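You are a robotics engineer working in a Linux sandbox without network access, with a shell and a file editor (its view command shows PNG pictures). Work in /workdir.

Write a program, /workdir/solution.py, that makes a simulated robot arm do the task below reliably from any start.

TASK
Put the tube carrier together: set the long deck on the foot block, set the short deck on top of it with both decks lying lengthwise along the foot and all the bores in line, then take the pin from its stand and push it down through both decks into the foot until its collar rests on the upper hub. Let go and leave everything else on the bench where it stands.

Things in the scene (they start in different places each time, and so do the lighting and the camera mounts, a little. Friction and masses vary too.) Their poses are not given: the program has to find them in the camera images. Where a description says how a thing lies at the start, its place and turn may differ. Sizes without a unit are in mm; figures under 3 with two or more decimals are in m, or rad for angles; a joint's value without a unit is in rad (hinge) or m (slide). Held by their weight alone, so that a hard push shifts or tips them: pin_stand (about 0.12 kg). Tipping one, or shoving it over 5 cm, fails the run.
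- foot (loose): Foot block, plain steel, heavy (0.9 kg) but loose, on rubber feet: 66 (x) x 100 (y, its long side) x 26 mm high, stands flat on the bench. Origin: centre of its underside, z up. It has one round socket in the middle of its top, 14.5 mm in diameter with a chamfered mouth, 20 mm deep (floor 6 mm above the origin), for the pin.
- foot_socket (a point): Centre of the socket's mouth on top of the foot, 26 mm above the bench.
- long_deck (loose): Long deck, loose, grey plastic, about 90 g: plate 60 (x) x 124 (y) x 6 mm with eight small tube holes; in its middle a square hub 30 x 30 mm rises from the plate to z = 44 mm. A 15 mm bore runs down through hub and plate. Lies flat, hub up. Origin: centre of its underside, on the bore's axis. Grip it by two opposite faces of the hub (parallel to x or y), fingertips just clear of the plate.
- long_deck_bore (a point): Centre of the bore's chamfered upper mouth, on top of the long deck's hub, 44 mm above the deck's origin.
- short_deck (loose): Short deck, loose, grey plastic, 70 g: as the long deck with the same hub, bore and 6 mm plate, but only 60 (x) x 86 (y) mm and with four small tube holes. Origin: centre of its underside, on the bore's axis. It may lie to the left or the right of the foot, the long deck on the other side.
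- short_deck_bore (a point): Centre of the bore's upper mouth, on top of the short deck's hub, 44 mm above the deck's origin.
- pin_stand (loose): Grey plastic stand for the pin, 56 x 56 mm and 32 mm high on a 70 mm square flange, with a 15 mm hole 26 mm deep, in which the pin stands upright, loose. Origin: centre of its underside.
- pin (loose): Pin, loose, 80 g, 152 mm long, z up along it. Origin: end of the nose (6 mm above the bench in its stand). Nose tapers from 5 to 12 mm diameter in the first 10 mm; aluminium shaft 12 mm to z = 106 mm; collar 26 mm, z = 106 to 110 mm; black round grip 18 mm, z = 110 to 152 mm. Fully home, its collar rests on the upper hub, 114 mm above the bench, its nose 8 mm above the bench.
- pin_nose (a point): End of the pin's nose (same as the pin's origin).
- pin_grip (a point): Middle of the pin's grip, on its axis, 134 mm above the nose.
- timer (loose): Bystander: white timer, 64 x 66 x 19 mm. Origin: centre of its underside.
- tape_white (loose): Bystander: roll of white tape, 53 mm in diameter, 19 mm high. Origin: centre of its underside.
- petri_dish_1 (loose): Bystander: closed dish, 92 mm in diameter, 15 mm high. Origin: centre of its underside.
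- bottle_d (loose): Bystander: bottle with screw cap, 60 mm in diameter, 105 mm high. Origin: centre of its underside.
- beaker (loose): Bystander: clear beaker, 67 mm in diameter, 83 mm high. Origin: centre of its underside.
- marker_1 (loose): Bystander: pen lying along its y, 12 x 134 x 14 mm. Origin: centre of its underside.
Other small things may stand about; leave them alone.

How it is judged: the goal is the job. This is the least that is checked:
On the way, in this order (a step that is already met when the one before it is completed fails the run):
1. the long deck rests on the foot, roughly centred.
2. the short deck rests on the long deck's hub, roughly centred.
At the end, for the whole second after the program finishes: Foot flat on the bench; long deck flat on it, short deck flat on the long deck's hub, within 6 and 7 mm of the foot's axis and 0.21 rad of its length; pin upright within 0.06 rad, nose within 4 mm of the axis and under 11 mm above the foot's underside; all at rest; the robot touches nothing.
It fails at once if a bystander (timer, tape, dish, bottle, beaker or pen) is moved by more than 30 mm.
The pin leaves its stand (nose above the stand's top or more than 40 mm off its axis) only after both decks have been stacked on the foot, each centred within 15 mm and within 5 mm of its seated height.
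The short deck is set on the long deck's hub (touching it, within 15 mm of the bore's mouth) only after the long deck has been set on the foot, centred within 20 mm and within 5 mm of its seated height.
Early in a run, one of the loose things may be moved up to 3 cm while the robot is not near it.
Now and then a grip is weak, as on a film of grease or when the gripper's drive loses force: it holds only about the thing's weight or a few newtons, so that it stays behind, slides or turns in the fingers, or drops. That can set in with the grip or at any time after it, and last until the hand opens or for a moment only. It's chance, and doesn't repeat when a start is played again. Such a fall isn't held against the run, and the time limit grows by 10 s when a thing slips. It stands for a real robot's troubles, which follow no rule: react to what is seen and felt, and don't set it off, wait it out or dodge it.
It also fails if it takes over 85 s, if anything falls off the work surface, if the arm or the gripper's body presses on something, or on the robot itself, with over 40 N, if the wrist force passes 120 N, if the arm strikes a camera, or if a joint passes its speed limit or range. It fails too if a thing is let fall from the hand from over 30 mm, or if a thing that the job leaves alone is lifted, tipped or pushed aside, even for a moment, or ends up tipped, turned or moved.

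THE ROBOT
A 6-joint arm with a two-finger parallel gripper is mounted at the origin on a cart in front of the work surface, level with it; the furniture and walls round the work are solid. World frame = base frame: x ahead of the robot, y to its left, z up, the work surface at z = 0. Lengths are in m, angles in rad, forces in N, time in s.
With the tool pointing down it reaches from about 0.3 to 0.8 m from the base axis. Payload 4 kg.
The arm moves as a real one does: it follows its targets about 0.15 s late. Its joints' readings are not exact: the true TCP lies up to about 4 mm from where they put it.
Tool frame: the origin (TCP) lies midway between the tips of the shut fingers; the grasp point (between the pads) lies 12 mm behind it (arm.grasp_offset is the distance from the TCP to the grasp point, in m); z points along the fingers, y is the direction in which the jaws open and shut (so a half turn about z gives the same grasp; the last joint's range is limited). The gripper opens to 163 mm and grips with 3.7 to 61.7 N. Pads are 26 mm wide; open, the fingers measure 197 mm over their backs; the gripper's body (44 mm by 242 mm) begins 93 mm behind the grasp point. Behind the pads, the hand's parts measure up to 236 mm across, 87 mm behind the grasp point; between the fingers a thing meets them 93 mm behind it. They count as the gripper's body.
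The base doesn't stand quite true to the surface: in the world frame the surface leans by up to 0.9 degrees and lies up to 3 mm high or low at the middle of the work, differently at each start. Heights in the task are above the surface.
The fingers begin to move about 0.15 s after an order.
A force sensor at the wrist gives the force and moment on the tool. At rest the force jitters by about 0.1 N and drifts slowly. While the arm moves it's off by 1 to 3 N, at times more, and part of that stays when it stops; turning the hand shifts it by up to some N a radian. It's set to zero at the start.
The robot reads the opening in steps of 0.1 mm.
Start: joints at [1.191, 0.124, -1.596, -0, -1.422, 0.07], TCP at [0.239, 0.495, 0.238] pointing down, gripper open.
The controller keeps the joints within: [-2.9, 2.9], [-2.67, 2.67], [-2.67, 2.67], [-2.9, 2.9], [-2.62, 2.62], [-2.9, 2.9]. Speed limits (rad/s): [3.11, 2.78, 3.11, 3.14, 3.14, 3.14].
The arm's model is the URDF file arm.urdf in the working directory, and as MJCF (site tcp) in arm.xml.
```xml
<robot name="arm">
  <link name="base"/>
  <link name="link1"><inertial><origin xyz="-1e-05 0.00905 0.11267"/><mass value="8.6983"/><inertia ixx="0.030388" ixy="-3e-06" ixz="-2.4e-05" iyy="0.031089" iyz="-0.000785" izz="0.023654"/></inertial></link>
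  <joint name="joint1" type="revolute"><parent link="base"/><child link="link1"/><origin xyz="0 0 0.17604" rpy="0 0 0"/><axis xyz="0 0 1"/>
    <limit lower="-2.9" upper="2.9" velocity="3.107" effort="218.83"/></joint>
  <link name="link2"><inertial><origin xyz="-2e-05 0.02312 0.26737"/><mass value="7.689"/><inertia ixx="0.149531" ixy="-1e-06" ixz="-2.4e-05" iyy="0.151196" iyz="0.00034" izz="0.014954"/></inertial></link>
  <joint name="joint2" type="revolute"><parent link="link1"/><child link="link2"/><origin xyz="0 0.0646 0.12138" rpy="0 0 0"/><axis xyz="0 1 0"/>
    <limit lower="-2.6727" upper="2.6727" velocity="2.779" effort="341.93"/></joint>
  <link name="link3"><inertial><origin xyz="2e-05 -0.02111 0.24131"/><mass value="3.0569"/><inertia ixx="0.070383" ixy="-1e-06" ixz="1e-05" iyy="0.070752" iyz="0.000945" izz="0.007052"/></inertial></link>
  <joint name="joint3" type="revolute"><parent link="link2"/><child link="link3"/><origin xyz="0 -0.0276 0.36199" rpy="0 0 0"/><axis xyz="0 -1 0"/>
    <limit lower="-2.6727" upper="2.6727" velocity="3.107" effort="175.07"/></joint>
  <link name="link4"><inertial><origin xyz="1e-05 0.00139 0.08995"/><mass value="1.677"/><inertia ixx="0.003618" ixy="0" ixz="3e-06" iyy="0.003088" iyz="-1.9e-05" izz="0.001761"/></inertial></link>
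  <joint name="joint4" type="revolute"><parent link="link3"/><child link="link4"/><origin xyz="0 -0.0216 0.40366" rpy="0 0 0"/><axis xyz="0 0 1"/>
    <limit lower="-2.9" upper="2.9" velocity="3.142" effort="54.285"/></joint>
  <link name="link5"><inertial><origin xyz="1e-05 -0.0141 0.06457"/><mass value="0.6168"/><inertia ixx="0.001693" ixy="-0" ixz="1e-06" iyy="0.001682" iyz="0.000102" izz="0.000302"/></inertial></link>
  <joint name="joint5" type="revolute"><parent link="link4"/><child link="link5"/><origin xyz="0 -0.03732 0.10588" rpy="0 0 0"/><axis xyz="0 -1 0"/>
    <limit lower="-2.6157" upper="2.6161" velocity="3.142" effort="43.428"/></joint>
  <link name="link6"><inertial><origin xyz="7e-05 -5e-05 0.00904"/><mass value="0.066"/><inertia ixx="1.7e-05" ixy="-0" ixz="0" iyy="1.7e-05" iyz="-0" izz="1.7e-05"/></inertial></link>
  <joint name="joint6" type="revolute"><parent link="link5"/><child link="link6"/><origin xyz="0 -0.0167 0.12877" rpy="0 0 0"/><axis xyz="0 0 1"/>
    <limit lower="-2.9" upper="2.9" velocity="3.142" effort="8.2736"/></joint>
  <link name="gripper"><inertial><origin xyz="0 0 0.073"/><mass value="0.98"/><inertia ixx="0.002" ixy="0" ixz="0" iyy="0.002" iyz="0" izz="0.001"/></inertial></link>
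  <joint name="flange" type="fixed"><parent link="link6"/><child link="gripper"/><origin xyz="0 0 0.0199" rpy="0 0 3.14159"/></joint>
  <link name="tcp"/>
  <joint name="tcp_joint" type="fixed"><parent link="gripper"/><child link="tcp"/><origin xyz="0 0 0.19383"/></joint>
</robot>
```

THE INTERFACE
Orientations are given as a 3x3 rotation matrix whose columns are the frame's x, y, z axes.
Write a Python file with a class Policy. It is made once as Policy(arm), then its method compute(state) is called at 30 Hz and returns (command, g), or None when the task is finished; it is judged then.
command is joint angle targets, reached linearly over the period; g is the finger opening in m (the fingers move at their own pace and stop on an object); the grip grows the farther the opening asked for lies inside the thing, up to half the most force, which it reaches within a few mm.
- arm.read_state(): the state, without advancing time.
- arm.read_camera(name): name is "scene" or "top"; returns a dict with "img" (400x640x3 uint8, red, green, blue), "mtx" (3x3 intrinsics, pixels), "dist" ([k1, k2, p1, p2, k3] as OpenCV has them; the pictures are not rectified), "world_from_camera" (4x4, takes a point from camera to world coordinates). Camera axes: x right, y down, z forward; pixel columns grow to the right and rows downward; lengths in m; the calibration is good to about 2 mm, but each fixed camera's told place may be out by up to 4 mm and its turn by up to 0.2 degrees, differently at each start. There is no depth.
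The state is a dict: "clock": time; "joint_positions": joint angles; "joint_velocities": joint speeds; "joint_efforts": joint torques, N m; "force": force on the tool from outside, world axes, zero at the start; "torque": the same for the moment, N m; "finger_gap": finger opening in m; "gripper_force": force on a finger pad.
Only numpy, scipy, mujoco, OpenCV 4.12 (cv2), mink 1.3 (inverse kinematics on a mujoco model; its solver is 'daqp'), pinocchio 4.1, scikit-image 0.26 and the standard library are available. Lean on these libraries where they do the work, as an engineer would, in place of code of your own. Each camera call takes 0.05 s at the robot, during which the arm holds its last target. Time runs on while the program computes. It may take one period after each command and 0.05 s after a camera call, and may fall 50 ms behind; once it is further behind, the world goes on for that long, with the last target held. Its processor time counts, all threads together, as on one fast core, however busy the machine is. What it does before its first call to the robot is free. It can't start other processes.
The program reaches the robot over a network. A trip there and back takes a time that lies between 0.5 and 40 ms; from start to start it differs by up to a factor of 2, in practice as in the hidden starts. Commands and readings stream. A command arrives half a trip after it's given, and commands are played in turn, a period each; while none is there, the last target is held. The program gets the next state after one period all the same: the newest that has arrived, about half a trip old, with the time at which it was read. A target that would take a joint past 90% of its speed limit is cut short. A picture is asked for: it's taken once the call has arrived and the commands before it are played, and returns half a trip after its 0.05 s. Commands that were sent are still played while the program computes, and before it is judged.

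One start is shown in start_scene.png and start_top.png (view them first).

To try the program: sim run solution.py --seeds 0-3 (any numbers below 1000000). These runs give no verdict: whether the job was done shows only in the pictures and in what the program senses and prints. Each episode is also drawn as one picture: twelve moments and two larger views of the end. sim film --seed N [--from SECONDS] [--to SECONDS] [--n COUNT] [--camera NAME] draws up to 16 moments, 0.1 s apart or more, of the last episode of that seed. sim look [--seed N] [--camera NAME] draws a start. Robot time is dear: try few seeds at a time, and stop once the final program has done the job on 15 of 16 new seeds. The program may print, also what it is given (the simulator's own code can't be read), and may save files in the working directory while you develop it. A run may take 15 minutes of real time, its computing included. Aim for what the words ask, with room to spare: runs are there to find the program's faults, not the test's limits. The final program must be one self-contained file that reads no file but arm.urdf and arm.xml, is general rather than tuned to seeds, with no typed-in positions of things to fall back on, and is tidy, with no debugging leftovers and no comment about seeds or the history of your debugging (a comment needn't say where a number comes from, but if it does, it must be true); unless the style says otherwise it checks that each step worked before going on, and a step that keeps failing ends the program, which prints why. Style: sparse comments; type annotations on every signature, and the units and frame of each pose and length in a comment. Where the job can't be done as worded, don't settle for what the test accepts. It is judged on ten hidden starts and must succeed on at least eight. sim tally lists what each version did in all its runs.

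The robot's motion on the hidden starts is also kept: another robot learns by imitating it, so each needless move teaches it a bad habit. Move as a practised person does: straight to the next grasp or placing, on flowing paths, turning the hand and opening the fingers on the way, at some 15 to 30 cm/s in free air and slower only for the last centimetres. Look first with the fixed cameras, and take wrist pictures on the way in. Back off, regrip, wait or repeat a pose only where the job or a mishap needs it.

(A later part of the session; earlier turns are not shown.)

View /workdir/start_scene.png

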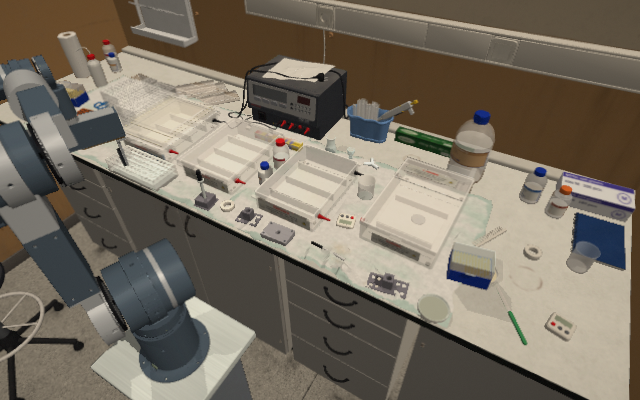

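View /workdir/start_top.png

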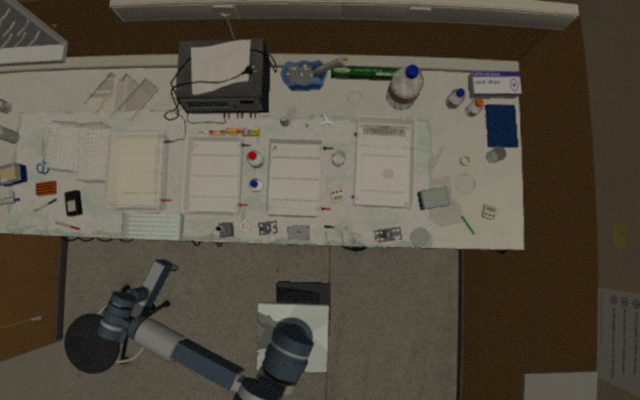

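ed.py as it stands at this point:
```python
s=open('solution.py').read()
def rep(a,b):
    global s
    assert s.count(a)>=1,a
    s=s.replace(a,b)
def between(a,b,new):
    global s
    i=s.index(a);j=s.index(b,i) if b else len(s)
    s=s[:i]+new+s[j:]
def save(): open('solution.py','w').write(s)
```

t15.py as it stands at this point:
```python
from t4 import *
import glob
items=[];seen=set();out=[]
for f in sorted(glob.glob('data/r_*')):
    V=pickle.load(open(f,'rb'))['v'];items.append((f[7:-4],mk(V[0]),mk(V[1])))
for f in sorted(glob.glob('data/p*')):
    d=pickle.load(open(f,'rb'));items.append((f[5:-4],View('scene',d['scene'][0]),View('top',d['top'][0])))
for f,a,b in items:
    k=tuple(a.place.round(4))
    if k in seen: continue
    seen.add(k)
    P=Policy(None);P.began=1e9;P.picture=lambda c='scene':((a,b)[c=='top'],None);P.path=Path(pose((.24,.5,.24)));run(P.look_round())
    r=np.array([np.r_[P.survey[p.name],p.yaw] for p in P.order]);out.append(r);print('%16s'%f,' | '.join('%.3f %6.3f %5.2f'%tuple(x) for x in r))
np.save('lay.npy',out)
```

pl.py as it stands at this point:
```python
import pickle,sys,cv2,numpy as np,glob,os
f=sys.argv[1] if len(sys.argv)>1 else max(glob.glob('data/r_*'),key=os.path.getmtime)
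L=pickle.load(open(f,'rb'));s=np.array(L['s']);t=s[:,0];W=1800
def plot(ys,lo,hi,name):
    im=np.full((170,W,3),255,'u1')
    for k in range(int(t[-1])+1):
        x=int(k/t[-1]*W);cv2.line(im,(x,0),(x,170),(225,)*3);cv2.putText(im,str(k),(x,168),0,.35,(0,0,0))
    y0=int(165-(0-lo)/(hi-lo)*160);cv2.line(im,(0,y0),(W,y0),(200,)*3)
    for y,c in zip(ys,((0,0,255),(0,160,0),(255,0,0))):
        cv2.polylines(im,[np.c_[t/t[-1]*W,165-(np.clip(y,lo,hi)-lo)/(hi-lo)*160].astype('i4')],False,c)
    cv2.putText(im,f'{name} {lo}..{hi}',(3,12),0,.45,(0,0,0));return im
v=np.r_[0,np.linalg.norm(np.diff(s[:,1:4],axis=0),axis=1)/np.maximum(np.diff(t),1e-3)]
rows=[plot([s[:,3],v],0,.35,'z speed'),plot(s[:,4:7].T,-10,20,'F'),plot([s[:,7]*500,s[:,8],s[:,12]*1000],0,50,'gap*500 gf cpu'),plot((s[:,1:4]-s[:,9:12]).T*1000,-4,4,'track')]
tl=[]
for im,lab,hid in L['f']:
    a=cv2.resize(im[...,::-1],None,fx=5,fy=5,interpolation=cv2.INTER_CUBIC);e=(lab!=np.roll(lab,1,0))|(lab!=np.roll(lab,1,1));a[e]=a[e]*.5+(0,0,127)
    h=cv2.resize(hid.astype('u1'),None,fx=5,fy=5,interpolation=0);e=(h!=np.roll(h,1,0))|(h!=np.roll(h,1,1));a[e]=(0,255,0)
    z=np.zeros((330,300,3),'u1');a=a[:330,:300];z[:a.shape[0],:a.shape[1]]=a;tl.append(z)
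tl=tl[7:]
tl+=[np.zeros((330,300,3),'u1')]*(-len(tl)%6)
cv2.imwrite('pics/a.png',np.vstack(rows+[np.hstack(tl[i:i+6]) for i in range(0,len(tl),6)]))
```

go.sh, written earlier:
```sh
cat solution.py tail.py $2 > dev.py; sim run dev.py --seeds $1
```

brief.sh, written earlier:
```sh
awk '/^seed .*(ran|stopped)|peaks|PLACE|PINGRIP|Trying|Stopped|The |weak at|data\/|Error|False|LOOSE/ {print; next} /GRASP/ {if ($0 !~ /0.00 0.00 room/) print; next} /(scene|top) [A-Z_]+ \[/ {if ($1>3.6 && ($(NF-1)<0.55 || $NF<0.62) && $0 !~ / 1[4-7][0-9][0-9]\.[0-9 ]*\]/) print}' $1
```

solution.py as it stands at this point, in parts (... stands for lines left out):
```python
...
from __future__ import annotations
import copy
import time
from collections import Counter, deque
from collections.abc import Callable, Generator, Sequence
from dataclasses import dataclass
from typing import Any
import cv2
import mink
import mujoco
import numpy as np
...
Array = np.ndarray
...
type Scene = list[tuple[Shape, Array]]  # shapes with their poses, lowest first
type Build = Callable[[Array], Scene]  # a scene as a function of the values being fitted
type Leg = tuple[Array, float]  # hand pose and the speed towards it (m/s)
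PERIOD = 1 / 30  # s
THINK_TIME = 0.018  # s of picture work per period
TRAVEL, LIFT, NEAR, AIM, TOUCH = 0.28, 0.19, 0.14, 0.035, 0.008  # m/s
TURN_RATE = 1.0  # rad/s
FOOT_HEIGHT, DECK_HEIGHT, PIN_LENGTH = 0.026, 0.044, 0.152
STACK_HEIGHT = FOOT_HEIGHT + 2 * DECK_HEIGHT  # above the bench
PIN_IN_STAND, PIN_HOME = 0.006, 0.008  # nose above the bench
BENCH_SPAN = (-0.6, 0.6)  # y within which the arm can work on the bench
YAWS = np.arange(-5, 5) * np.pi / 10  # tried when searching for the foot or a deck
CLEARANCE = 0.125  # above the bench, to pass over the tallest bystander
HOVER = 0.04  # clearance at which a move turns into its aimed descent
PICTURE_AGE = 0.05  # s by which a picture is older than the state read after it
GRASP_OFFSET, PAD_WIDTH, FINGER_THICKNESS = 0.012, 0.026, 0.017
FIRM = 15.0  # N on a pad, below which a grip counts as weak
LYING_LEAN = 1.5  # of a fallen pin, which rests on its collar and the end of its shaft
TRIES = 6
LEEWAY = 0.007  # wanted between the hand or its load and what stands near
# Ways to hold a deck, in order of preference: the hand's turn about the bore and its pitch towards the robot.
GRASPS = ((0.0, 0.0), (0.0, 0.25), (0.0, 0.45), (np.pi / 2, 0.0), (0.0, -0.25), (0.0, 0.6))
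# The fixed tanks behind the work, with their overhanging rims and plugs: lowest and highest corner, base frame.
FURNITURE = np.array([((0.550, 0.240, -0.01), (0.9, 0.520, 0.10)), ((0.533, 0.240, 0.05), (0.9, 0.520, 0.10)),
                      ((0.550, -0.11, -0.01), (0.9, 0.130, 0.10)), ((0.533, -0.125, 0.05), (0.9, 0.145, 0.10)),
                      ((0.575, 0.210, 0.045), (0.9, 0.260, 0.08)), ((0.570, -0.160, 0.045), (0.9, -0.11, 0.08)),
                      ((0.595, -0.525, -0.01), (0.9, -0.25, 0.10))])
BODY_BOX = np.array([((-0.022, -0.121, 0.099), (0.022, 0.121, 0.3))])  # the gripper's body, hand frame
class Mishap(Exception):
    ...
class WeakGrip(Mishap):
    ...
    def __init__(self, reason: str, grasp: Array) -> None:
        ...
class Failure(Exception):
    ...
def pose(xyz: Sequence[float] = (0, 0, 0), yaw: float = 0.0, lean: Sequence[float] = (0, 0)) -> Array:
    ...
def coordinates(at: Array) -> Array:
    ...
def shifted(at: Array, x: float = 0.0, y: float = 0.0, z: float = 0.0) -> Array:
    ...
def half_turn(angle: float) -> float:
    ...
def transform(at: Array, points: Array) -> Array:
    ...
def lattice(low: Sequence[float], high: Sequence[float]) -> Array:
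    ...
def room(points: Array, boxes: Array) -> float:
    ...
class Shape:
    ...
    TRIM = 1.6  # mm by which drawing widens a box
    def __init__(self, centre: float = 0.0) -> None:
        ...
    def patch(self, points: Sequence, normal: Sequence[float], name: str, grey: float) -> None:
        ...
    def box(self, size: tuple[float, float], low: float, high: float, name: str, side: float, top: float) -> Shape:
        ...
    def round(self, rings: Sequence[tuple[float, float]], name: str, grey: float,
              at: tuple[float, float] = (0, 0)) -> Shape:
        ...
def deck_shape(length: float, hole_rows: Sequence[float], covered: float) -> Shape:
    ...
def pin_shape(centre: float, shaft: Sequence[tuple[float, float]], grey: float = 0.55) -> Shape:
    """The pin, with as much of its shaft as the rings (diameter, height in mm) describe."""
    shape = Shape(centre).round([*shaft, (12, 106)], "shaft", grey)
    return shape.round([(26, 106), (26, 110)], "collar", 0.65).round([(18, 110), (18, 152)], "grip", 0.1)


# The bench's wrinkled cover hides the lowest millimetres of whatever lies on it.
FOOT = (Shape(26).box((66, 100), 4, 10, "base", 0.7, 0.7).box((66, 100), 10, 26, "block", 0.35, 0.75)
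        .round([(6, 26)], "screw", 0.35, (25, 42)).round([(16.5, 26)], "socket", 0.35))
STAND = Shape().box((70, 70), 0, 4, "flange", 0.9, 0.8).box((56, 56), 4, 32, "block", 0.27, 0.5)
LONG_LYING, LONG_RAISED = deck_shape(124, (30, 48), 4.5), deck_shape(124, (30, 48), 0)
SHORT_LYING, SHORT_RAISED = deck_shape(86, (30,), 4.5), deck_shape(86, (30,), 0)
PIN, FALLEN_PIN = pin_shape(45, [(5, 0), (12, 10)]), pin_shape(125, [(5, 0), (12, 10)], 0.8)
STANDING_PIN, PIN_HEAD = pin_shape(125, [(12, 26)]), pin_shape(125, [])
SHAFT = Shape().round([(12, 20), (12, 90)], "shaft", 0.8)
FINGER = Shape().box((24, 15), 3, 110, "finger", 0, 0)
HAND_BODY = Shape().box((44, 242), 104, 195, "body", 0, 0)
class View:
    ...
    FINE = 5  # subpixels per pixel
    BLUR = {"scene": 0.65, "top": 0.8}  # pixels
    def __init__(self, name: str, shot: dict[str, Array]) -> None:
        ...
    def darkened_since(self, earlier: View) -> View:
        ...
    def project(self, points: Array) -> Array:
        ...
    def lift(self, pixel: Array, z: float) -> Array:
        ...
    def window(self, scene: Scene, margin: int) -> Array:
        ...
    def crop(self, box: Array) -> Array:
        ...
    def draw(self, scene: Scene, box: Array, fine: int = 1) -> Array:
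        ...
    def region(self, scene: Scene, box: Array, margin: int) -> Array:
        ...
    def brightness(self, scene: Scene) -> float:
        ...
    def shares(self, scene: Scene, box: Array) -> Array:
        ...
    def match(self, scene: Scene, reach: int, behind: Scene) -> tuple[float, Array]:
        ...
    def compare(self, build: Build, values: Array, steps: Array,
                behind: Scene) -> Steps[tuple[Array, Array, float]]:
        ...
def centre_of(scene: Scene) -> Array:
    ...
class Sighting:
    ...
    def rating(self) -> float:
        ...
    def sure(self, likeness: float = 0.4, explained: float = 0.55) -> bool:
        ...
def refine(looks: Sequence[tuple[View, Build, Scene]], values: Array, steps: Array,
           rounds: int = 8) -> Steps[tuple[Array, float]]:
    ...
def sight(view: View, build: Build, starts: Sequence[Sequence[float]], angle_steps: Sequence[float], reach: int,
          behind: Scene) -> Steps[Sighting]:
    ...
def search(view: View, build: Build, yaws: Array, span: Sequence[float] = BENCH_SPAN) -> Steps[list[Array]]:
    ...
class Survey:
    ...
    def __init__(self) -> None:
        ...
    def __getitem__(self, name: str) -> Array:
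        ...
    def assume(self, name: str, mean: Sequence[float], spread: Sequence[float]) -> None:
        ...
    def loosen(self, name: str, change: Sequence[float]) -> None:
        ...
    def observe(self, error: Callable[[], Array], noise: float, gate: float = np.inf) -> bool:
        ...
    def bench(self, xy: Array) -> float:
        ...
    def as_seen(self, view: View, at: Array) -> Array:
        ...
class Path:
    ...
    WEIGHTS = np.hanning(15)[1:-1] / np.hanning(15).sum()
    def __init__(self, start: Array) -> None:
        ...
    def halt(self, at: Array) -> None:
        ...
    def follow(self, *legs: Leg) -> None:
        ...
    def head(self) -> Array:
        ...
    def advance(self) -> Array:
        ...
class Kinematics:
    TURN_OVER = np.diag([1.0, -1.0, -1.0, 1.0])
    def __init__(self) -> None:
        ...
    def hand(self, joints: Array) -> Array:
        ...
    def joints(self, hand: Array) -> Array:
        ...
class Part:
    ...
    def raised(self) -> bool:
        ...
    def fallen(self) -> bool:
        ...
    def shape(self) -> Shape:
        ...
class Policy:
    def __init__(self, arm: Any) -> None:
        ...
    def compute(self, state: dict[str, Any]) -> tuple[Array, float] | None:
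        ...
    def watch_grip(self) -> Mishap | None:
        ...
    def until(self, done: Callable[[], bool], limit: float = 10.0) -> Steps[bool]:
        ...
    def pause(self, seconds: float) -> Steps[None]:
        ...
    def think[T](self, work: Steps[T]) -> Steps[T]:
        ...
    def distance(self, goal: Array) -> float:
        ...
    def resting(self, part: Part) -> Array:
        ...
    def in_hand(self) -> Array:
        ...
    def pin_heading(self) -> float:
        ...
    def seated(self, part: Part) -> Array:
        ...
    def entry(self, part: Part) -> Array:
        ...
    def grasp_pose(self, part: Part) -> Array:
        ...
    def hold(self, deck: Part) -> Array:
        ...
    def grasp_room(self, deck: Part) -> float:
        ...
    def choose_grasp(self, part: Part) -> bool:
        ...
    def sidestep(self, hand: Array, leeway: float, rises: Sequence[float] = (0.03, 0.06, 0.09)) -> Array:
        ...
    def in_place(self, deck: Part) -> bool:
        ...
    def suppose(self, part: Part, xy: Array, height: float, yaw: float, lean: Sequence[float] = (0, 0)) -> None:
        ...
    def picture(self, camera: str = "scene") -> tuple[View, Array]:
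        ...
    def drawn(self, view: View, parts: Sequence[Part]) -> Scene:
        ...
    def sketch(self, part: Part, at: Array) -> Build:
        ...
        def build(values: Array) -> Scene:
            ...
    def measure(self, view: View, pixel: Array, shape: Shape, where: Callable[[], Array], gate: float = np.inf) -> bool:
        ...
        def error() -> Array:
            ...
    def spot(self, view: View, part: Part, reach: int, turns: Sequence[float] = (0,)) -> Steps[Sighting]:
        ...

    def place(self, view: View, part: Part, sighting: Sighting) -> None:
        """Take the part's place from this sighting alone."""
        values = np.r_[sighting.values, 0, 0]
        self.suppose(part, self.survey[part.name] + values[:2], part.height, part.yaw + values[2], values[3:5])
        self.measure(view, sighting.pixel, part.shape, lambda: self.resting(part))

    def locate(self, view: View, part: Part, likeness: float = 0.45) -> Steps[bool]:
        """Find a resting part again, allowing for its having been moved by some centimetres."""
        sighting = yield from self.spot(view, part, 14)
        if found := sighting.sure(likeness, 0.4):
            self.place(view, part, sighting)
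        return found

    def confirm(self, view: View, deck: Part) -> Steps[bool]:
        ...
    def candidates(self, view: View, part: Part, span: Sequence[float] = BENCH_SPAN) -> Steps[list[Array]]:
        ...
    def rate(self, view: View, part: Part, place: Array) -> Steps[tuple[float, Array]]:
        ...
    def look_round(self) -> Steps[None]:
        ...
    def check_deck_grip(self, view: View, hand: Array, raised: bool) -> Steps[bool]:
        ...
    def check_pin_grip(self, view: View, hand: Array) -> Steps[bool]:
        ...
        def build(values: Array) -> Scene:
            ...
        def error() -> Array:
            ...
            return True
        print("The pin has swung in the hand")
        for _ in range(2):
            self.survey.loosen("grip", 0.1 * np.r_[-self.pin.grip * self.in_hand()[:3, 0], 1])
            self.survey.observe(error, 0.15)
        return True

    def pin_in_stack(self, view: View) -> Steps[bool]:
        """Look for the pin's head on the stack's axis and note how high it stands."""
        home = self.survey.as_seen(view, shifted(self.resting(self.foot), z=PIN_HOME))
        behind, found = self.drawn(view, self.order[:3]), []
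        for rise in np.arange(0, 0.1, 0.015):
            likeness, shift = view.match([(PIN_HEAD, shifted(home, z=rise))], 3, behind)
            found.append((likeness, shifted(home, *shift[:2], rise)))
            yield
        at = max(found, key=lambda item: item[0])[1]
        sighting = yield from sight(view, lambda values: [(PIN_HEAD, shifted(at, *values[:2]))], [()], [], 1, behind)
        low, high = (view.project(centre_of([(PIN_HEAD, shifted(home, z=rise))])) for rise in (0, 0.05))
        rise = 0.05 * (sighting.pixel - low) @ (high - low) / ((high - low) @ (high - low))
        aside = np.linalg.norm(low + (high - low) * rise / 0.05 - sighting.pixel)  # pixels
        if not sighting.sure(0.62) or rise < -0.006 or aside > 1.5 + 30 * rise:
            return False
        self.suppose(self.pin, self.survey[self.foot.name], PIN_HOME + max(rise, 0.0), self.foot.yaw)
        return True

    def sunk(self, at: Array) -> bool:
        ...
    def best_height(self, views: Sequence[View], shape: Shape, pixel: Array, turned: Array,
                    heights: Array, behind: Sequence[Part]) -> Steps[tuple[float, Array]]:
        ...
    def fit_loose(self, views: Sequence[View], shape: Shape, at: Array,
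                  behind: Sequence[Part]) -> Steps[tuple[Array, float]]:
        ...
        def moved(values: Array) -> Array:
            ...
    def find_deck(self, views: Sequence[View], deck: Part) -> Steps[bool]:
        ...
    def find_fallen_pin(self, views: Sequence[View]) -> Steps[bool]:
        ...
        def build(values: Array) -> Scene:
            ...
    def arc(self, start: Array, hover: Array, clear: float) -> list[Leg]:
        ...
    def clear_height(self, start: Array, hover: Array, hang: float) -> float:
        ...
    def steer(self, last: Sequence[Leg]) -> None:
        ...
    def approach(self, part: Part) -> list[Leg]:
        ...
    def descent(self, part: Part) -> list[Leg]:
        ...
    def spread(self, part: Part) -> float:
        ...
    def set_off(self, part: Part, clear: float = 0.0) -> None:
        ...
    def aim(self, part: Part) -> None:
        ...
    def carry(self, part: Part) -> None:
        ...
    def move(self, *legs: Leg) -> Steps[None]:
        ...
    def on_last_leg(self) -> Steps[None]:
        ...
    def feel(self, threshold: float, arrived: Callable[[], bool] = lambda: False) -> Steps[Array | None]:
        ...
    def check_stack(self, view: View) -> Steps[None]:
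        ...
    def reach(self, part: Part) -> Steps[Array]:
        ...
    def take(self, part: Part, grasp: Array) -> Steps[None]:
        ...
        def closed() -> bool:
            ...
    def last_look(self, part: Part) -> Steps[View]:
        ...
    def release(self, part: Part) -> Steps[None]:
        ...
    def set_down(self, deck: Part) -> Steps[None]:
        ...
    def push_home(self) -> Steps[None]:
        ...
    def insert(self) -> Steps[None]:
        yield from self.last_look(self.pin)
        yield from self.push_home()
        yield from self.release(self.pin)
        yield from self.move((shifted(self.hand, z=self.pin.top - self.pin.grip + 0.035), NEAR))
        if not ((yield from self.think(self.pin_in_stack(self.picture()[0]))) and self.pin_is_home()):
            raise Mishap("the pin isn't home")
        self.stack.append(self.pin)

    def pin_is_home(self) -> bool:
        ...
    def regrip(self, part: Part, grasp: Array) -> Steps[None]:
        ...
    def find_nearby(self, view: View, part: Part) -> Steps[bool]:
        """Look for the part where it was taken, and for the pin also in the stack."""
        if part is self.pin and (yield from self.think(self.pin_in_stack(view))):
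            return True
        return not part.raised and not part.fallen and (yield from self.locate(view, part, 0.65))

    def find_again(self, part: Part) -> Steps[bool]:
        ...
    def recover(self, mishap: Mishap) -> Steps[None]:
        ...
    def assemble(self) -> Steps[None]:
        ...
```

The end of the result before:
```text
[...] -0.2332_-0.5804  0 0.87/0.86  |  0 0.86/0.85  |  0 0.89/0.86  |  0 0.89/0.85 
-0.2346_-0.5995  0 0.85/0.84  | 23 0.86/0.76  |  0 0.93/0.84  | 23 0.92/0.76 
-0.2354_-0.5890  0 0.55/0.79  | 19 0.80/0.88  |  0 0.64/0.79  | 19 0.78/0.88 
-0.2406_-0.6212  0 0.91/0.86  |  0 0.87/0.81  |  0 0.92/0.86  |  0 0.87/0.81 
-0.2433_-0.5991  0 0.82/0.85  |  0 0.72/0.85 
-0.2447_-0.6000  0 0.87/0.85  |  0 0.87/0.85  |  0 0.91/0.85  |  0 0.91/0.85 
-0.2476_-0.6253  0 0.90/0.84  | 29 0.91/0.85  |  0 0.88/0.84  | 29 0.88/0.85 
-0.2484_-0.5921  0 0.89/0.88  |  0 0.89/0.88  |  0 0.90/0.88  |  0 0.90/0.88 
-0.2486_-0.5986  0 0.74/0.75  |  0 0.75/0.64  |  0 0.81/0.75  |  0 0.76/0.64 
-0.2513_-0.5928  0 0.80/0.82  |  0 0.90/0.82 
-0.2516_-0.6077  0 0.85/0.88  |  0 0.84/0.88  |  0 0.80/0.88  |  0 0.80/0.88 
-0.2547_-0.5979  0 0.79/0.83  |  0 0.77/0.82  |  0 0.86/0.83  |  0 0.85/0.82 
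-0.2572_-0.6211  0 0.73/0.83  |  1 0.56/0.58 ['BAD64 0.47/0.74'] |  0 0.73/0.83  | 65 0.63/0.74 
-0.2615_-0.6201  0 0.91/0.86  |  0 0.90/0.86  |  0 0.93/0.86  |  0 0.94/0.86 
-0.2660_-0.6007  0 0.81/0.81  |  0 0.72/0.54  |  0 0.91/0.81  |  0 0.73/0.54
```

```bash
cd /workdir && cat > e5.py <<'E'
from ed import *
rep('"block", 0.35, 0.75)','"block", 0.35, 0.82)')
rep('''    def locate(self, view: View, part: Part, likeness: float = 0.45) -> Steps[bool]:''','''    def locate(self, view: View, part: Part, likeness: float = 0.35) -> Steps[bool]:''')
rep('''        if found := sighting.sure(likeness, 0.4):
''','''        if found := sighting.sure(likeness, 0.4) and np.linalg.norm(sighting.values[:2]) < 0.042:
''')
rep("def pin_in_stack(self, view: View) ->","def pin_in_stack(self, view: View, likeness: float) ->")
rep('''            likeness, shift = view.match([(PIN_HEAD, shifted(home, z=rise))], 3, behind)
            found.append((likeness, shifted''','''            score, shift = view.match([(PIN_HEAD, shifted(home, z=rise))], 3, behind)
            found.append((score, shifted''')
rep("sighting.sure(0.62)","sighting.sure(likeness)")
rep("self.pin_in_stack(self.picture()[0])","self.pin_in_stack(self.picture()[0], 0.45)")
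rep("self.pin_in_stack(view))","self.pin_in_stack(view, 0.62))")
save()
E
python e5.py; awk 'length>120{print FILENAME": "FNR}' solution.py; python t12.py | cut -c1-190 | awk '{print}' | grep -v " ok \[" ; python t12.py | wc -l; python t15.py > /tmp/new.txt; awk '{print $2,$3,$4}' /tmp/new.txt | sort -n | awk '{printf "%s,%s,%s  ",$1,$2,$3}'
```

```text
 -0.2354_-0.5890 ok * [-0.13, -0.4, 0.18, 0.37] [-0.02, 0.12, 0.24, -0.27]  || 0.88/0.79 0.86/0.74 0.93/0.88 0.87/0.80 0.78/0.80 0.85/0.79 0.60/0.79
 -0.2447_-0.6000 ok * [-0.04, 0.13, -0.35, 0.42] [0.11, 0.0, -0.24, -0.28]  || 0.83/0.73 0.55/0.60 0.95/0.91 0.91/0.87 0.73/0.80 0.83/0.82 0.90/0.85
 -0.2486_-0.5986 ok * [-0.09, 0.13, -0.28, 0.39] [-0.02, 0.12, 0.37, -0.02]  || 0.86/0.79 0.85/0.77 0.72/0.55 0.65/0.46 0.77/0.77 0.91/0.80 0.80/0.74
 -0.2513_-0.5928 ok * [-0.05, 0.13, -0.36, 0.39] [-0.15, 0.15, -0.37, -0.22]  || 0.84/0.78 0.55/0.63 0.81/0.73 0.70/0.62 0.77/0.83 0.74/0.74 0.86/0.81
 -0.2516_-0.6077 ok * [-0.13, -0.4, 0.06, 0.44] [0.05, -0.19, -0.15, -0.26]  || 0.96/0.92 0.92/0.86 0.85/0.76 0.66/0.60 0.86/0.82 0.80/0.82 0.84/0.88
 -0.2660_-0.6007 ok * [-0.06, 0.08, -0.35, 0.41] [-0.16, 0.03, -0.04, 0.25]  || 0.86/0.79 0.71/0.66 0.95/0.92 0.88/0.84 0.71/0.82 0.78/0.81 0.88/0.83
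             p21 ok * [-0.11, 0.05, -0.4, 0.39] [-0.34, 0.2, 0.06, 0.27]  || 0.79/0.63 0.61/0.57 0.96/0.91 0.93/0.86 0.74/0.79 0.88/0.82 0.86/0.81
             p24 ok * [-0.19, -0.43, 0.13, 0.41] [-0.38, -0.63, -0.14, -0.06]  || 0.92/0.87 0.88/0.81 0.86/0.76 0.75/0.68 0.89/0.86 0.88/0.89 0.71/0.58
             p30 ok * [-0.13, 0.14, -0.47, 0.44] [0.27, 0.46, -0.17, -0.09]  || 0.85/0.80 0.86/0.79 0.96/0.94 0.94/0.88 0.89/0.88 0.88/0.83 0.51/0.73
             p35 ok * [-0.07, -0.39, 0.12, 0.31] [0.16, -0.31, -0.02, 0.14]  || 0.96/0.92 0.88/0.85 0.84/0.74 0.54/0.62 0.69/0.86 0.84/0.88 0.93/0.86
46
0.456,-0.061,0.03  0.463,-0.126,-0.02  0.465,-0.015,0.08  0.465,-0.099,0.07  0.467,-0.158,-0.08  0.467,0.020,0.04  0.468,-0.057,-0.16  0.469,-0.017,-0.08  0.469,-0.027,-0.02  0.469,-0.035,-0.16  0.469,-0.065,0.16  0.469,-0.091,-0.02  0.470,-0.135,0.07  0.471,-0.050,0.05  0.471,0.024,-0.01  0.472,-0.011,0.08  0.472,-0.033,-0.05  0.472,-0.081,-0.25  0.472,-0.090,0.22  0.472,-0.132,0.05  0.472,0.031,-0.17  0.473,-0.135,0.27  0.473,-0.151,-0.07  0.474,-0.030,-0.21  0.474,-0.094,0.22  0.475,0.044,0.18  0.476,-0.071,-0.26  0.477,-0.027,-0.12  0.477,-0.050,-0.15  0.477,-0.135,-0.23  0.477,-0.191,0.04  0.478,-0.115,-0.34  0.479,-0.042,0.11  0.479,-0.049,0.09  0.479,-0.075,0.10  0.479,-0.091,-0.13  0.480,-0.006,0.10  0.481,-0.068,-0.45  0.482,-0.077,-0.05  0.482,-0.162,-0.20  0.483,-0.095,-0.18  0.484,-0.026,-0.13  0.485,-0.181,-0.19  0.487,-0.037,0.00  0.508,-0.190,-0.38  0.532,-0.191,-0.19
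```

```bash
cd /workdir && sh go.sh 2011-2017 > out.txt; sh brief.sh out.txt
```

```text
seed 2011: ran (31.83 s, 0.06 s of it while the program computed)
  peaks (forces smoothed over 0.04 s; joint_speed as a share of its limit): {'wrist_N': 17.73, 'joint_speed': 0.23}
    6.90 scene FOOT [28.82 -3.74 15.2 ] 0.53 0.87
       PLACE long deck [0.09 0.37] 0.006
          obs [ 1.33 -0.67] -> [ 1.33 -0.67] False
    The short deck can't be made out in the hand; going by feel
       PLACE short deck [ 1.74 -0.63] -0.001
       PINGRIP [  -0.21    0.   -119.31    0.42] [   0.1    -0.01 -119.35   15.36]
    The carrier is assembled
    weak at None
    data/r_-0.2248_-0.6077.pkl
seed 2012: ran (33.84 s)
  peaks (forces smoothed over 0.04 s; joint_speed as a share of its limit): {'wrist_N': 14.24, 'joint_speed': 0.24}
       PLACE long deck [0.56 0.75] 0.024
       PLACE short deck [-0.16 -0.29] 0.024
       PINGRIP [  -0.25    0.   -119.25    0.45] [  -0.61    0.02 -119.21   15.02]
    The carrier is assembled
    weak at None
    data/r_-0.2475_-0.5755.pkl
seed 2013: ran (31.32 s, 0.06 s of it while the program computed)
  peaks (forces smoothed over 0.04 s; joint_speed as a share of its limit): {'wrist_N': 22.4, 'joint_speed': 0.24}
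       PLACE long deck [-0.84  0.76] 0.011
       PLACE short deck [ 0.19 -0.11] 0.006
       PINGRIP [  -0.28    0.   -119.3     0.5 ] [  -0.3     0.   -119.3    15.03]
    The carrier is assembled
    weak at None
    data/r_-0.2265_-0.5777.pkl
seed 2014: ran (30.36 s, 0.11 s of it while the program computed)
  peaks (forces smoothed over 0.04 s; joint_speed as a share of its limit): {'wrist_N': 14.43, 'joint_speed': 0.36}
    5.15 scene LONG_LYING [ 0.27 -2.43] 0.70 0.52
       PLACE long deck [-0.95 -1.  ] -0.002
    Trying again: the grip on the short deck is weak
       PLACE short deck [-0.16 -0.82] 0.016
       PINGRIP [  -0.12    0.   -119.3     0.28] [  -0.7     0.01 -119.24   14.93]
    The carrier is assembled
    weak at [12.66 12.76]
    data/r_-0.2602_-0.6124.pkl
seed 2015: ran (30.35 s, 0.05 s of it while the program computed)
  peaks (forces smoothed over 0.04 s; joint_speed as a share of its limit): {'wrist_N': 30.4, 'joint_speed': 0.25}
    11.35 scene LONG_RAISED [   9.21   11.06 1848.84] 0.55 0.58
       PLACE long deck [1.35 0.27] 0.000
          obs [8.8] -> [8.8] False
       PLACE short deck [-0.32  0.8 ] 0.009
       PINGRIP [  -0.22    0.   -119.31    0.41] [  -1.92    0.05 -119.14  -20.9 ]
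    The carrier is assembled
    weak at None
    data/r_-0.2211_-0.5866.pkl
seed 2016: ran (31.67 s, 0.1 s of it while the program computed)
  peaks (forces smoothed over 0.04 s; joint_speed as a share of its limit): {'wrist_N': 17.68, 'joint_speed': 0.24}
       PLACE long deck [-1.06  1.23] -0.009
       PLACE short deck [ 1.54 -1.  ] 0.025
       PINGRIP [   0.53    0.   -119.35    0.51] [   2.37   -0.06 -119.56    2.19]
    The carrier is assembled
    weak at None
    data/r_-0.2697_-0.6203.pkl
seed 2017: ran (30.51 s, 0.05 s of it while the program computed)
  peaks (forces smoothed over 0.04 s; joint_speed as a share of its limit): {'wrist_N': 16.4, 'joint_speed': 0.25}
    5.35 scene LONG_LYING [-0.62  7.17] 0.42 0.43
       PLACE long deck [ 0.67 -0.  ] -0.003
       PLACE short deck [-0.52 -0.27] 0.001
       PINGRIP [  -0.23    0.   -119.26    0.42] [  -0.9     0.02 -119.2    -5.89]
    The carrier is assembled
    weak at None
    data/r_-0.2520_-0.6100.pkl
```

```bash
cd /workdir && sed -n '/seed 2015: ran/,/seed 2016: ran/p' out.txt | tail -28; sed -n '/seed 2011: ran/,/seed 2012: ran/p' out.txt | tail -32 | head -20; python pl.py data/r_-0.2211_-0.5866.pkl;python - <<'E'
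import pickle,numpy as np
np.set_printoptions(suppress=True,precision=4,linewidth=150)
s=np.array(pickle.load(open('data/r_-0.2211_-0.5866.pkl','rb'))['s'])
print(s[(s[:,0]>14.3)&(s[:,0]<17)][::2,:9])
E
```

View /workdir/pics/a.png

```text
          obs [-1.17] -> [-0.42] True
       GRASP short deck [ 500.95 -414.55] 0.36 | 0.00 0.00 room 0.017
    9.03 scene SHORT_LYING [0.02 0.03 0.3 ] 0.96 0.89
    9.12 scene STANDING_PIN [ -0.11   0.33   7.93 -57.61 -32.81] 0.77 0.87
       GRASP short deck [ 500.97 -414.52] 0.36 | 0.00 0.00 room 0.017
    11.15 scene SHORT_LYING [0.01 0.   0.68] 0.95 0.87
    11.22 scene LONG_RAISED [0.46 0.22 0.03] 0.78 0.88
    11.35 scene LONG_RAISED [   9.21   11.06 1848.84] 0.55 0.58
       PLACE long deck [1.35 0.27] 0.000
    12.57 scene SHORT_LYING [-0.08  0.03] 0.95 0.89
          obs [ 0.02 -0.01] -> [ 0. -0.] True
    14.86 scene SHORT_RAISED [0.5  0.67] 0.75 0.78
          obs [0.09 0.18] -> [0.03 0.05] True
          obs [8.8] -> [8.8] False
    17.29 scene STANDING_PIN [ -0.02  -0.03   2.13 -57.91 -32.71] 0.77 0.87
    19.98 scene STANDING_PIN [ -0.    -0.03  -0.2  -57.64 -33.49] 0.77 0.88
    20.05 scene SHORT_RAISED [-0.44  0.72  9.32] 0.82 0.85
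    20.25 scene SHORT_RAISED [  -2.07    1.6  1638.  ] 0.72 0.75
       PLACE short deck [-0.32  0.8 ] 0.009
    24.52 scene PIN [  0.     2.67 -16.51] 0.88 0.76
          obs [-0.31 -0.74] -> [ 0.04 -0.07] True
       PINGRIP [  -0.22    0.   -119.31    0.41] [  -1.92    0.05 -119.14  -20.9 ]
    29.04 scene PIN_HEAD [-1.27 -2.49] 0.88 0.86
    The carrier is assembled
    weak at None
    END 29.0 bench [ -1.02  -0.09 -11.18]
    data/r_-0.2211_-0.5866.pkl
seed 2016: ran (31.67 s, 0.1 s of it while the program computed)
    9.39 scene FOOT [-2.75 -1.3  14.05] 0.72 0.76
    9.43 scene LONG_RAISED [-0.37 -0.38] 0.78 0.85
          obs [-0.04 -0.11] -> [-0.   -0.02] True
          obs [-0.46] -> [-0.13] True
       GRASP short deck [510.14 193.44] 0.03 | 0.00 0.00 room 0.008
    11.29 scene SHORT_LYING [0.24 0.23 1.82] 0.95 0.91
    11.39 scene STANDING_PIN [ -0.12   0.14 -18.09  57.9  -39.91] 0.58 0.82
       GRASP short deck [510.37 193.68] 0.03 | 0.00 0.00 room 0.008
    13.39 scene SHORT_LYING [-0.47  0.19 -4.65] 0.93 0.87
    13.46 scene LONG_RAISED [-0.73  0.29  6.37] 0.61 0.86
    13.59 scene LONG_RAISED [   1.4     1.08 1711.78] 0.57 0.52
       PLACE long deck [0.09 0.37] 0.006
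    14.78 scene SHORT_LYING [0.69 1.79] 0.92 0.87
          obs [0.26 0.28] -> [0.04 0.08] True
    17.18 scene SHORT_RAISED [-4.67  2.18] 0.71 0.80
          obs [ 1.33 -0.67] -> [ 1.33 -0.67] False
    The short deck can't be made out in the hand; going by feel
          obs [-0.36] -> [-0.16] True
    18.81 scene STANDING_PIN [ -0.09   0.17  -9.34  76.1  -67.95] 0.75 0.82
    21.40 scene STANDING_PIN [  0.37   0.18 -17.15  80.89 -74.88] 0.75 0.82
[[14.3083  0.5025 -0.1785  0.1447 -0.5014 -0.3971  0.3204  0.03   15.6552]
 [14.375   0.5028 -0.1618  0.1436 -0.3907  1.0165  0.428   0.03   15.6552]
 [14.4417  0.5031 -0.1469  0.1411 -0.0591  1.0145 -0.2357  0.03   15.6555]
 [14.5083  0.5032 -0.1345  0.1375  0.2479  0.6227  0.4442  0.03   15.6554]
 [14.575   0.503  -0.1252  0.1333  0.5469  1.4238 -0.2266  0.03   15.6555]
 [14.6417  0.5029 -0.119   0.1295  0.0856  0.7088 -0.6782  0.03   15.6548]
 [14.7083  0.5031 -0.1156  0.1265 -0.4707  0.4874 -1.306   0.03   15.6558]
 [14.8917  0.5023 -0.1133  0.1189 -0.1141  0.2591 -0.6748  0.03   15.6554]
 [14.9583  0.5022 -0.1132  0.1173 -0.1735  0.339  -0.4738  0.03   15.655 ]
 [15.025   0.5025 -0.113   0.1156  0.231   0.4779 -0.016   0.03   15.6551]
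 [15.0917  0.5024 -0.1128  0.1134 -0.3104  0.4257 -0.9285  0.03   15.6554]
 [15.1583  0.5022 -0.1126  0.1107 -0.2635 -0.1286 -0.9608  0.03   15.655 ]
 [15.225   0.502  -0.1124  0.1081 -0.1977 -0.341  -0.2706  0.03   15.656 ]
 [15.2917  0.5019 -0.1123  0.1055 -0.2478  0.3757 -0.4398  0.03   15.656 ]
 [15.3583  0.5019 -0.1122  0.1032  0.2541  0.6365 -0.4065  0.03   15.6546]
 [15.425   0.5019 -0.1122  0.1008  0.2694  0.4607 -0.7423  0.03   15.6553]
 [15.4917  0.502  -0.1122  0.0985 -0.507   0.5907 -0.7736  0.03   15.6556]
 [15.5583  0.502  -0.1122  0.0962 -0.1783  0.2518 -0.7511  0.03   15.6559]
 [15.625   0.502  -0.1122  0.0939 -0.3458  0.3985 -0.3414  0.03   15.6555]
 [15.6917  0.5019 -0.1122  0.0917 -0.063   0.3535 -1.0722  0.03   15.6551]
 [15.7583  0.5018 -0.1122  0.0897 -0.2572  0.2477 -0.535   0.03   15.6554]
 [15.825   0.5018 -0.1122  0.0882 -0.1086  0.0651 -0.3824  0.03   15.6552]
 [15.8917  0.5018 -0.1122  0.0872 -0.1764  0.2528 -0.574   0.03   15.6559]
 [15.9583  0.5019 -0.1122  0.0866 -0.0599  0.324  -0.4884  0.03   15.655 ]
 [16.025   0.502  -0.1122  0.0861 -0.0863  0.5449 -0.3624  0.03   15.6554]
 [16.0917  0.5021 -0.1122  0.0857  0.1832  0.2496 -0.5356  0.03   15.655 ]
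 [16.1583  0.5022 -0.1123  0.0852 -0.0441  0.3755 -0.4998  0.03   15.6554]
 [16.225   0.5021 -0.1122  0.0846  0.0638  0.41   -0.4495  0.03   15.656 ]
 [16.2917  0.5021 -0.1122  0.084  -0.0142  0.4957 -0.3742  0.03   15.6556]
 [16.3583  0.502  -0.1122  0.0835 -0.4172  0.6025  1.6176  0.03   15.6557]
 [16.425   0.5021 -0.1122  0.083  -0.2484  1.0581  1.6503  0.03   15.6552]
 [16.4917  0.5022 -0.1122  0.0825 -0.516   1.4896  1.5917  0.03   15.6552]
 [16.5583  0.5022 -0.1123  0.0819 -0.1776  1.2175  1.5769  0.03   15.6556]
 [16.625   0.5022 -0.1122  0.0812 -0.2511  1.3314  1.3184  0.03   15.6559]
 [16.6917  0.5021 -0.1122  0.0804 -0.2616  1.2979  1.3788  0.03   15.6554]
 [16.7583  0.5021 -0.1122  0.0795 -0.2835  1.3947  1.6449  0.03   15.6554]
 [16.825   0.5021 -0.1122  0.0784 -0.0949  1.3876  1.735   0.03   15.6555]
 [16.8917  0.502  -0.1122  0.0773  0.3621  1.1443  1.8247  0.03   15.6552]
 [16.9583  0.502  -0.1122  0.0762  0.0242  1.0789  1.2811  0.03   15.6552]]
```

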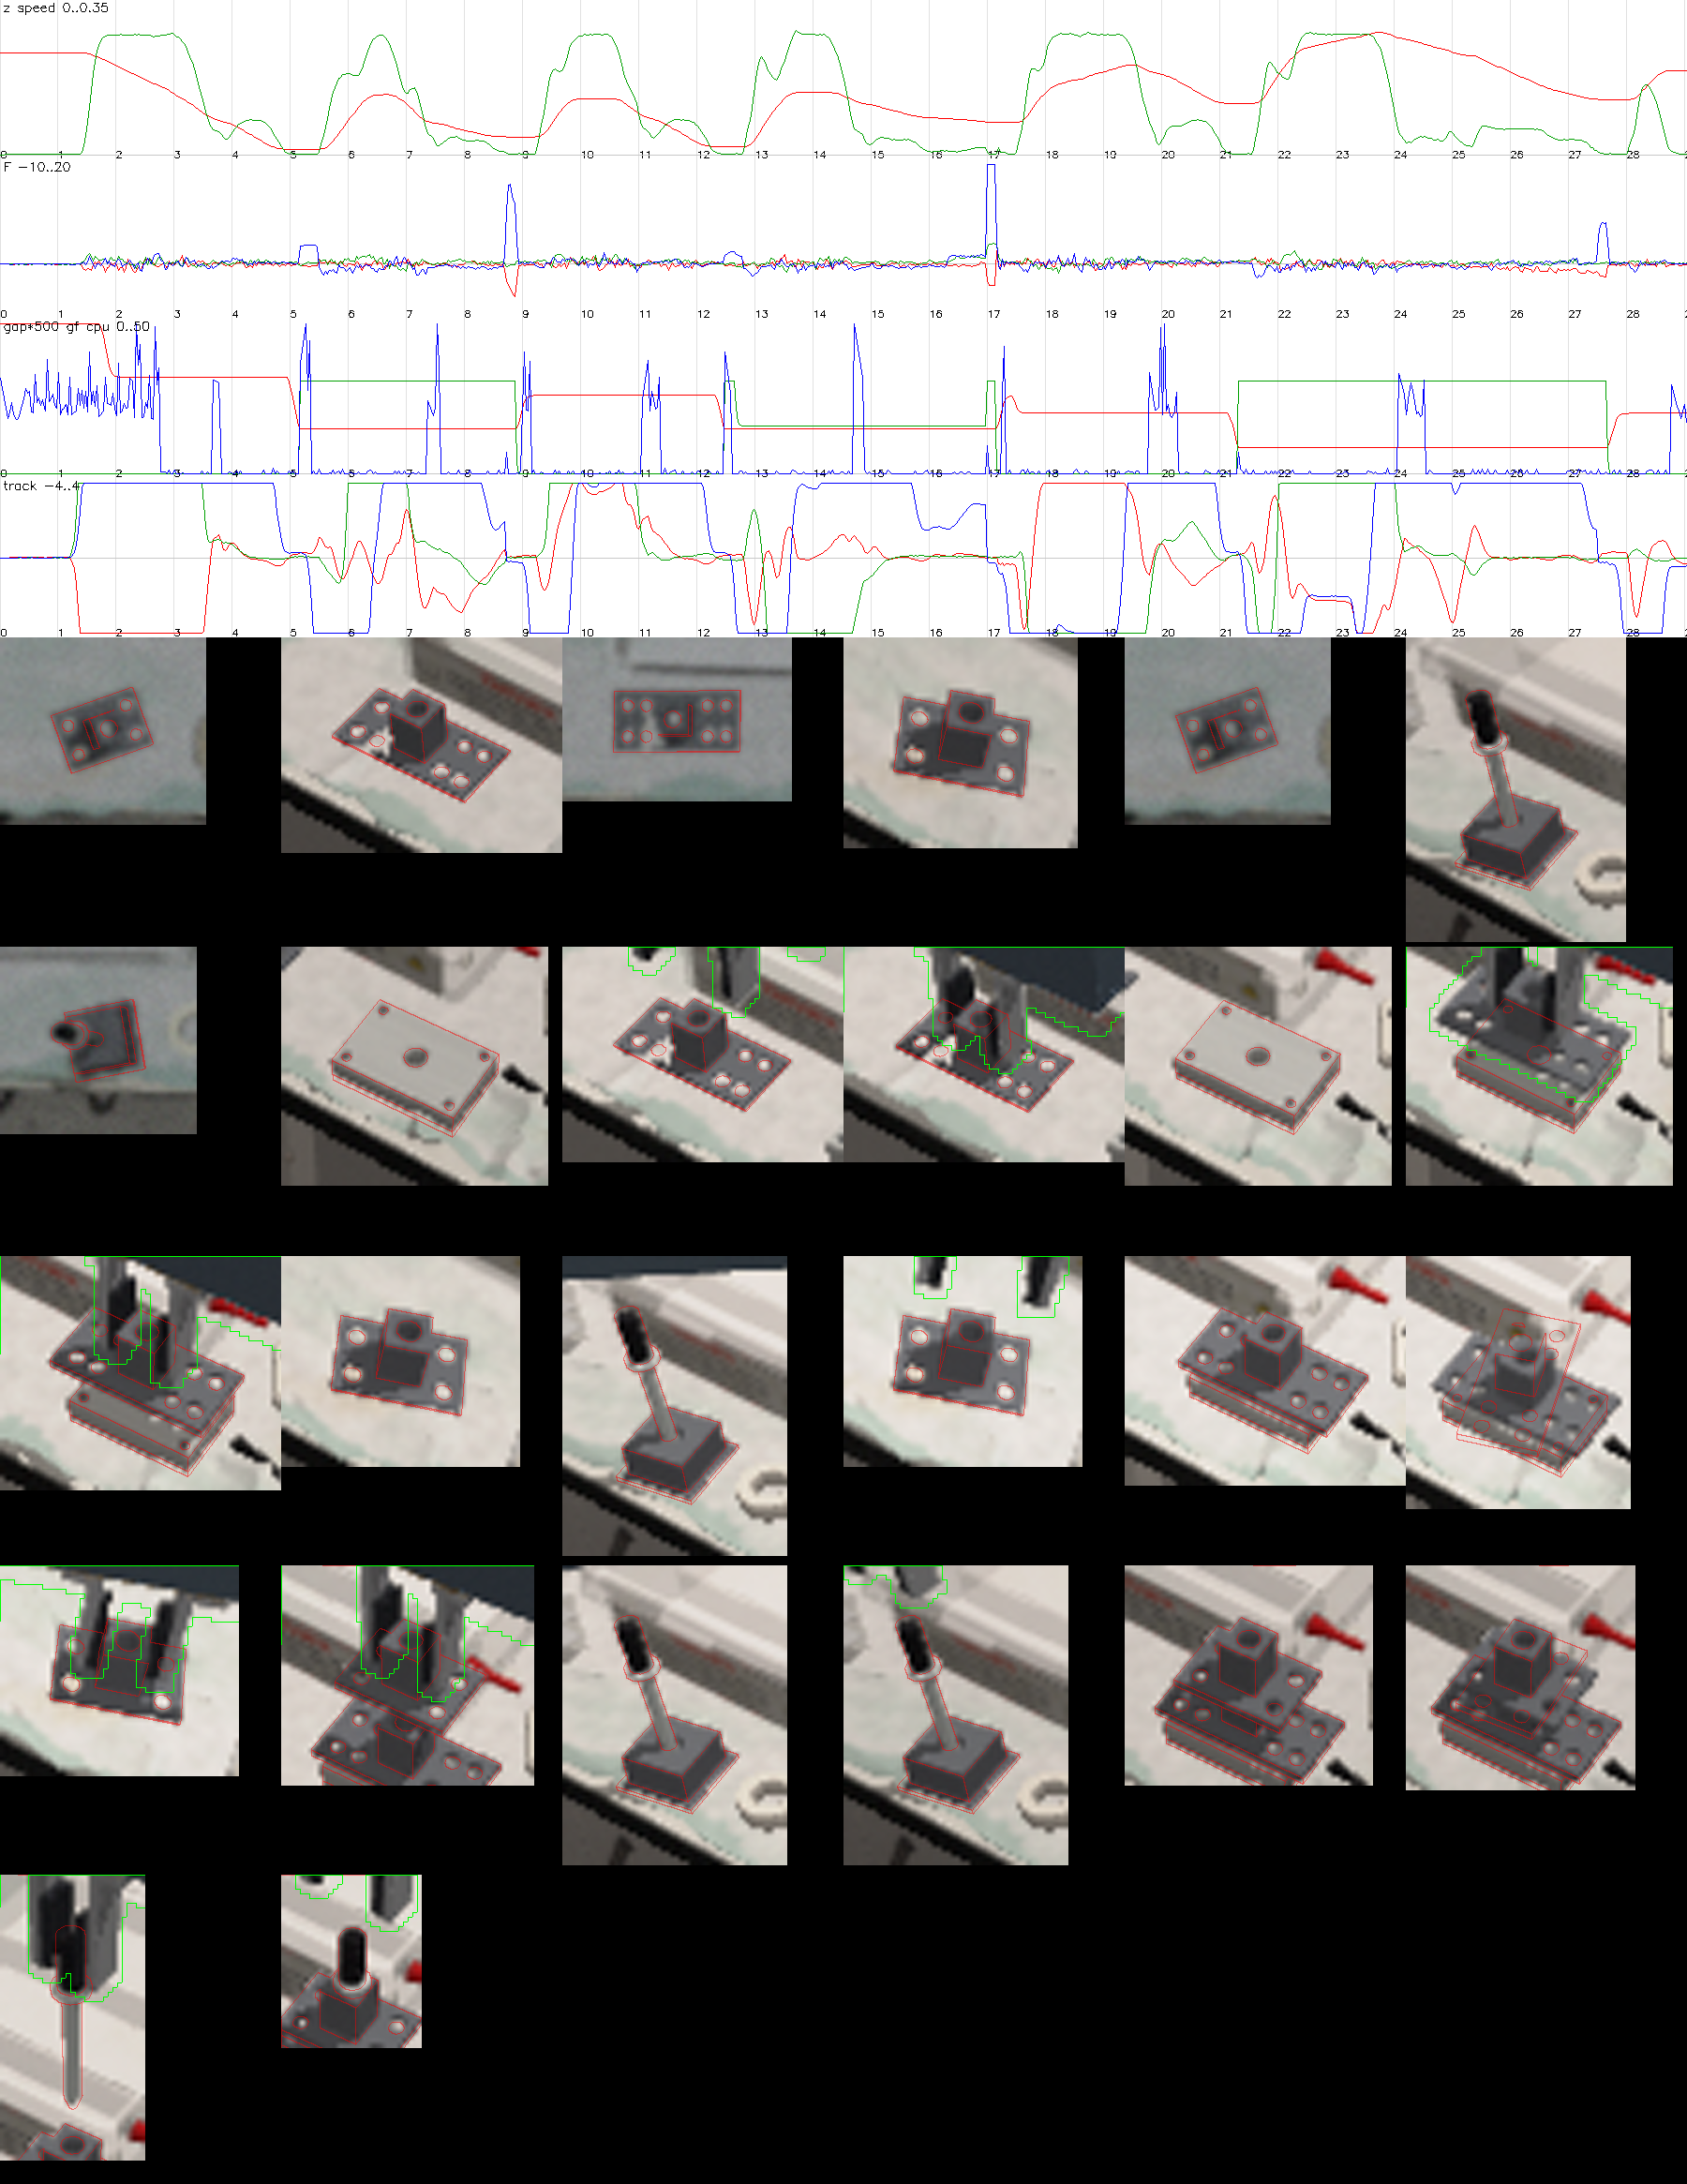

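```bash
cd /workdir && sed -i 's/^FIRM = 15.0/FIRM = 22.0/' solution.py && cat x2.py; tail -2 x3.py
```

```text

_P2=Policy
class Policy(_P2):
    done=(); n=0
    def compute(self, st):
        h=self.held
        if h and h.name in DROPS and h.name not in self.done and self.lifted_from is None:
            d=np.linalg.norm((self.hand-self.seated(h))[:2,3]); z=(self.hand-self.entry(h))[2,3]
            if DROPS[h.name](d,z,self.hand[2,3]):
                self.done+=(h.name,); self.n=5; self.w=h.width+.002; print('FORCED DROP',h.name,st['clock'],self.hand[:3,3])
        r=super().compute(st)
        if r and self.n: self.n-=1; return r[0],self.w
        return r
        return r
DROPS={'pin':lambda d,z,Z:Z>.19}
```

```bash
cd /workdir && (cat x2.py; echo "DROPS={'short deck':lambda d,z,Z:d<.04,'long deck':lambda d,z,Z:Z>.10}") > x3.py; sh go.sh 2018-2019 x3.py > out.txt; grep FORCED out.txt; sh brief.sh out.txt; (cat x2.py; echo "DROPS={'pin':lambda d,z,Z:d<.004 and z<-.02}") > x3.py; sh go.sh 2020 x3.py > out2.txt; grep FORCED out2.txt; sh brief.sh out2.txt; tail -4 out.txt
```

```text
    FORCED DROP long deck 7.6333 [ 0.51 -0.37  0.1 ]
    FORCED DROP short deck 25.4167 [ 0.46 -0.02  0.14]
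    FORCED DROP long deck 7.3833 [ 0.48 -0.34  0.1 ]
seed 2018: ran (31.89 s)
  peaks (forces smoothed over 0.04 s; joint_speed as a share of its limit): {'wrist_N': 20.17, 'joint_speed': 0.26}
    Trying again: the long deck slipped out of the hand
       LOOSE [ 513.04 -316.88    2.24 -348.27  -14.55   35.62] 0.842027401771495
       PLACE long deck [  53.59 -267.9 ] -0.178
    18.56 scene FOOT [ -1.44   0.33 -25.42] 0.41 0.67
    22.35 scene LONG_RAISED [  -2.22    1.36 1807.15] 0.17 0.48
       PLACE long deck [0.42 0.41] 0.002
          obs [-1.24 -5.73] -> [-1.24 -5.73] False
    The short deck has slid down in the hand
    Trying again: the short deck slipped out of the hand
    26.67 scene SHORT_LYING [68.08 38.39  5.62] 0.30 -0.17
       LOOSE [ 520.81  240.54   36.33  -26.43 -255.36  138.05] 0.03392676227853808
    Stopped: the short deck slipped out of the hand, and the short deck can't be found lying so that it can be gripped
    weak at None
    data/r_-0.2664_-0.6110.pkl
seed 2019: ran (13.81 s)
  peaks (forces smoothed over 0.04 s; joint_speed as a share of its limit): {'wrist_N': 2.23, 'joint_speed': 0.26}
    6.68 scene FOOT [-18.17   0.18  -2.74] 0.44 0.81
    Trying again: the long deck slipped out of the hand
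    8.67 scene LONG_LYING [  5.98  40.53 109.76] 0.62 0.41
    10.61 scene LONG_RAISED [-3.87 -0.59 -7.36] 0.45 0.64
       LOOSE [ 479.43 -297.78    0.62  373.87  -72.93   29.95] 0.47269099071975584
    12.41 scene LONG_LYING [-0.38  0.93 18.92] 0.68 0.53
    Stopped: the long deck slipped out of the hand, and the long deck can't be found lying so that it can be gripped
    weak at None
    data/r_-0.2372_-0.5817.pkl
    FORCED DROP pin 27.0833 [ 0.47 -0.06  0.21]
seed 2020: ran (29.66 s)
  peaks (forces smoothed over 0.04 s; joint_speed as a share of its limit): {'wrist_N': 30.02, 'joint_speed': 0.42}
       GRASP long deck [464.27 300.65] 0.14 | 0.00 0.25 room 0.008
       GRASP long deck [469.77 301.86] 0.14 | 0.00 0.45 room 0.019
    9.69 scene STANDING_PIN [  1.1    0.89 -95.64  52.56   9.17] -0.03 0.44
       PLACE long deck [-0.43  0.09] 0.007
    Trying again: the grip on the short deck is weak
       PLACE short deck [-1.87 -0.52] 0.037
       PINGRIP [  -0.21    0.   -119.29    0.4 ] [   0.11   -0.01 -119.32   -4.45]
    Trying again: the pin slipped out of the hand
    The carrier is assembled
    weak at [13.34 14.04]
    data/r_-0.2678_-0.5857.pkl
    data/r_-0.2372_-0.5817.pkl
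seed 2018 drawn, picture: /workdir/pics/film_80_2018.png
seed 2019 drawn, picture: /workdir/pics/film_80_2019.png
2 run
```

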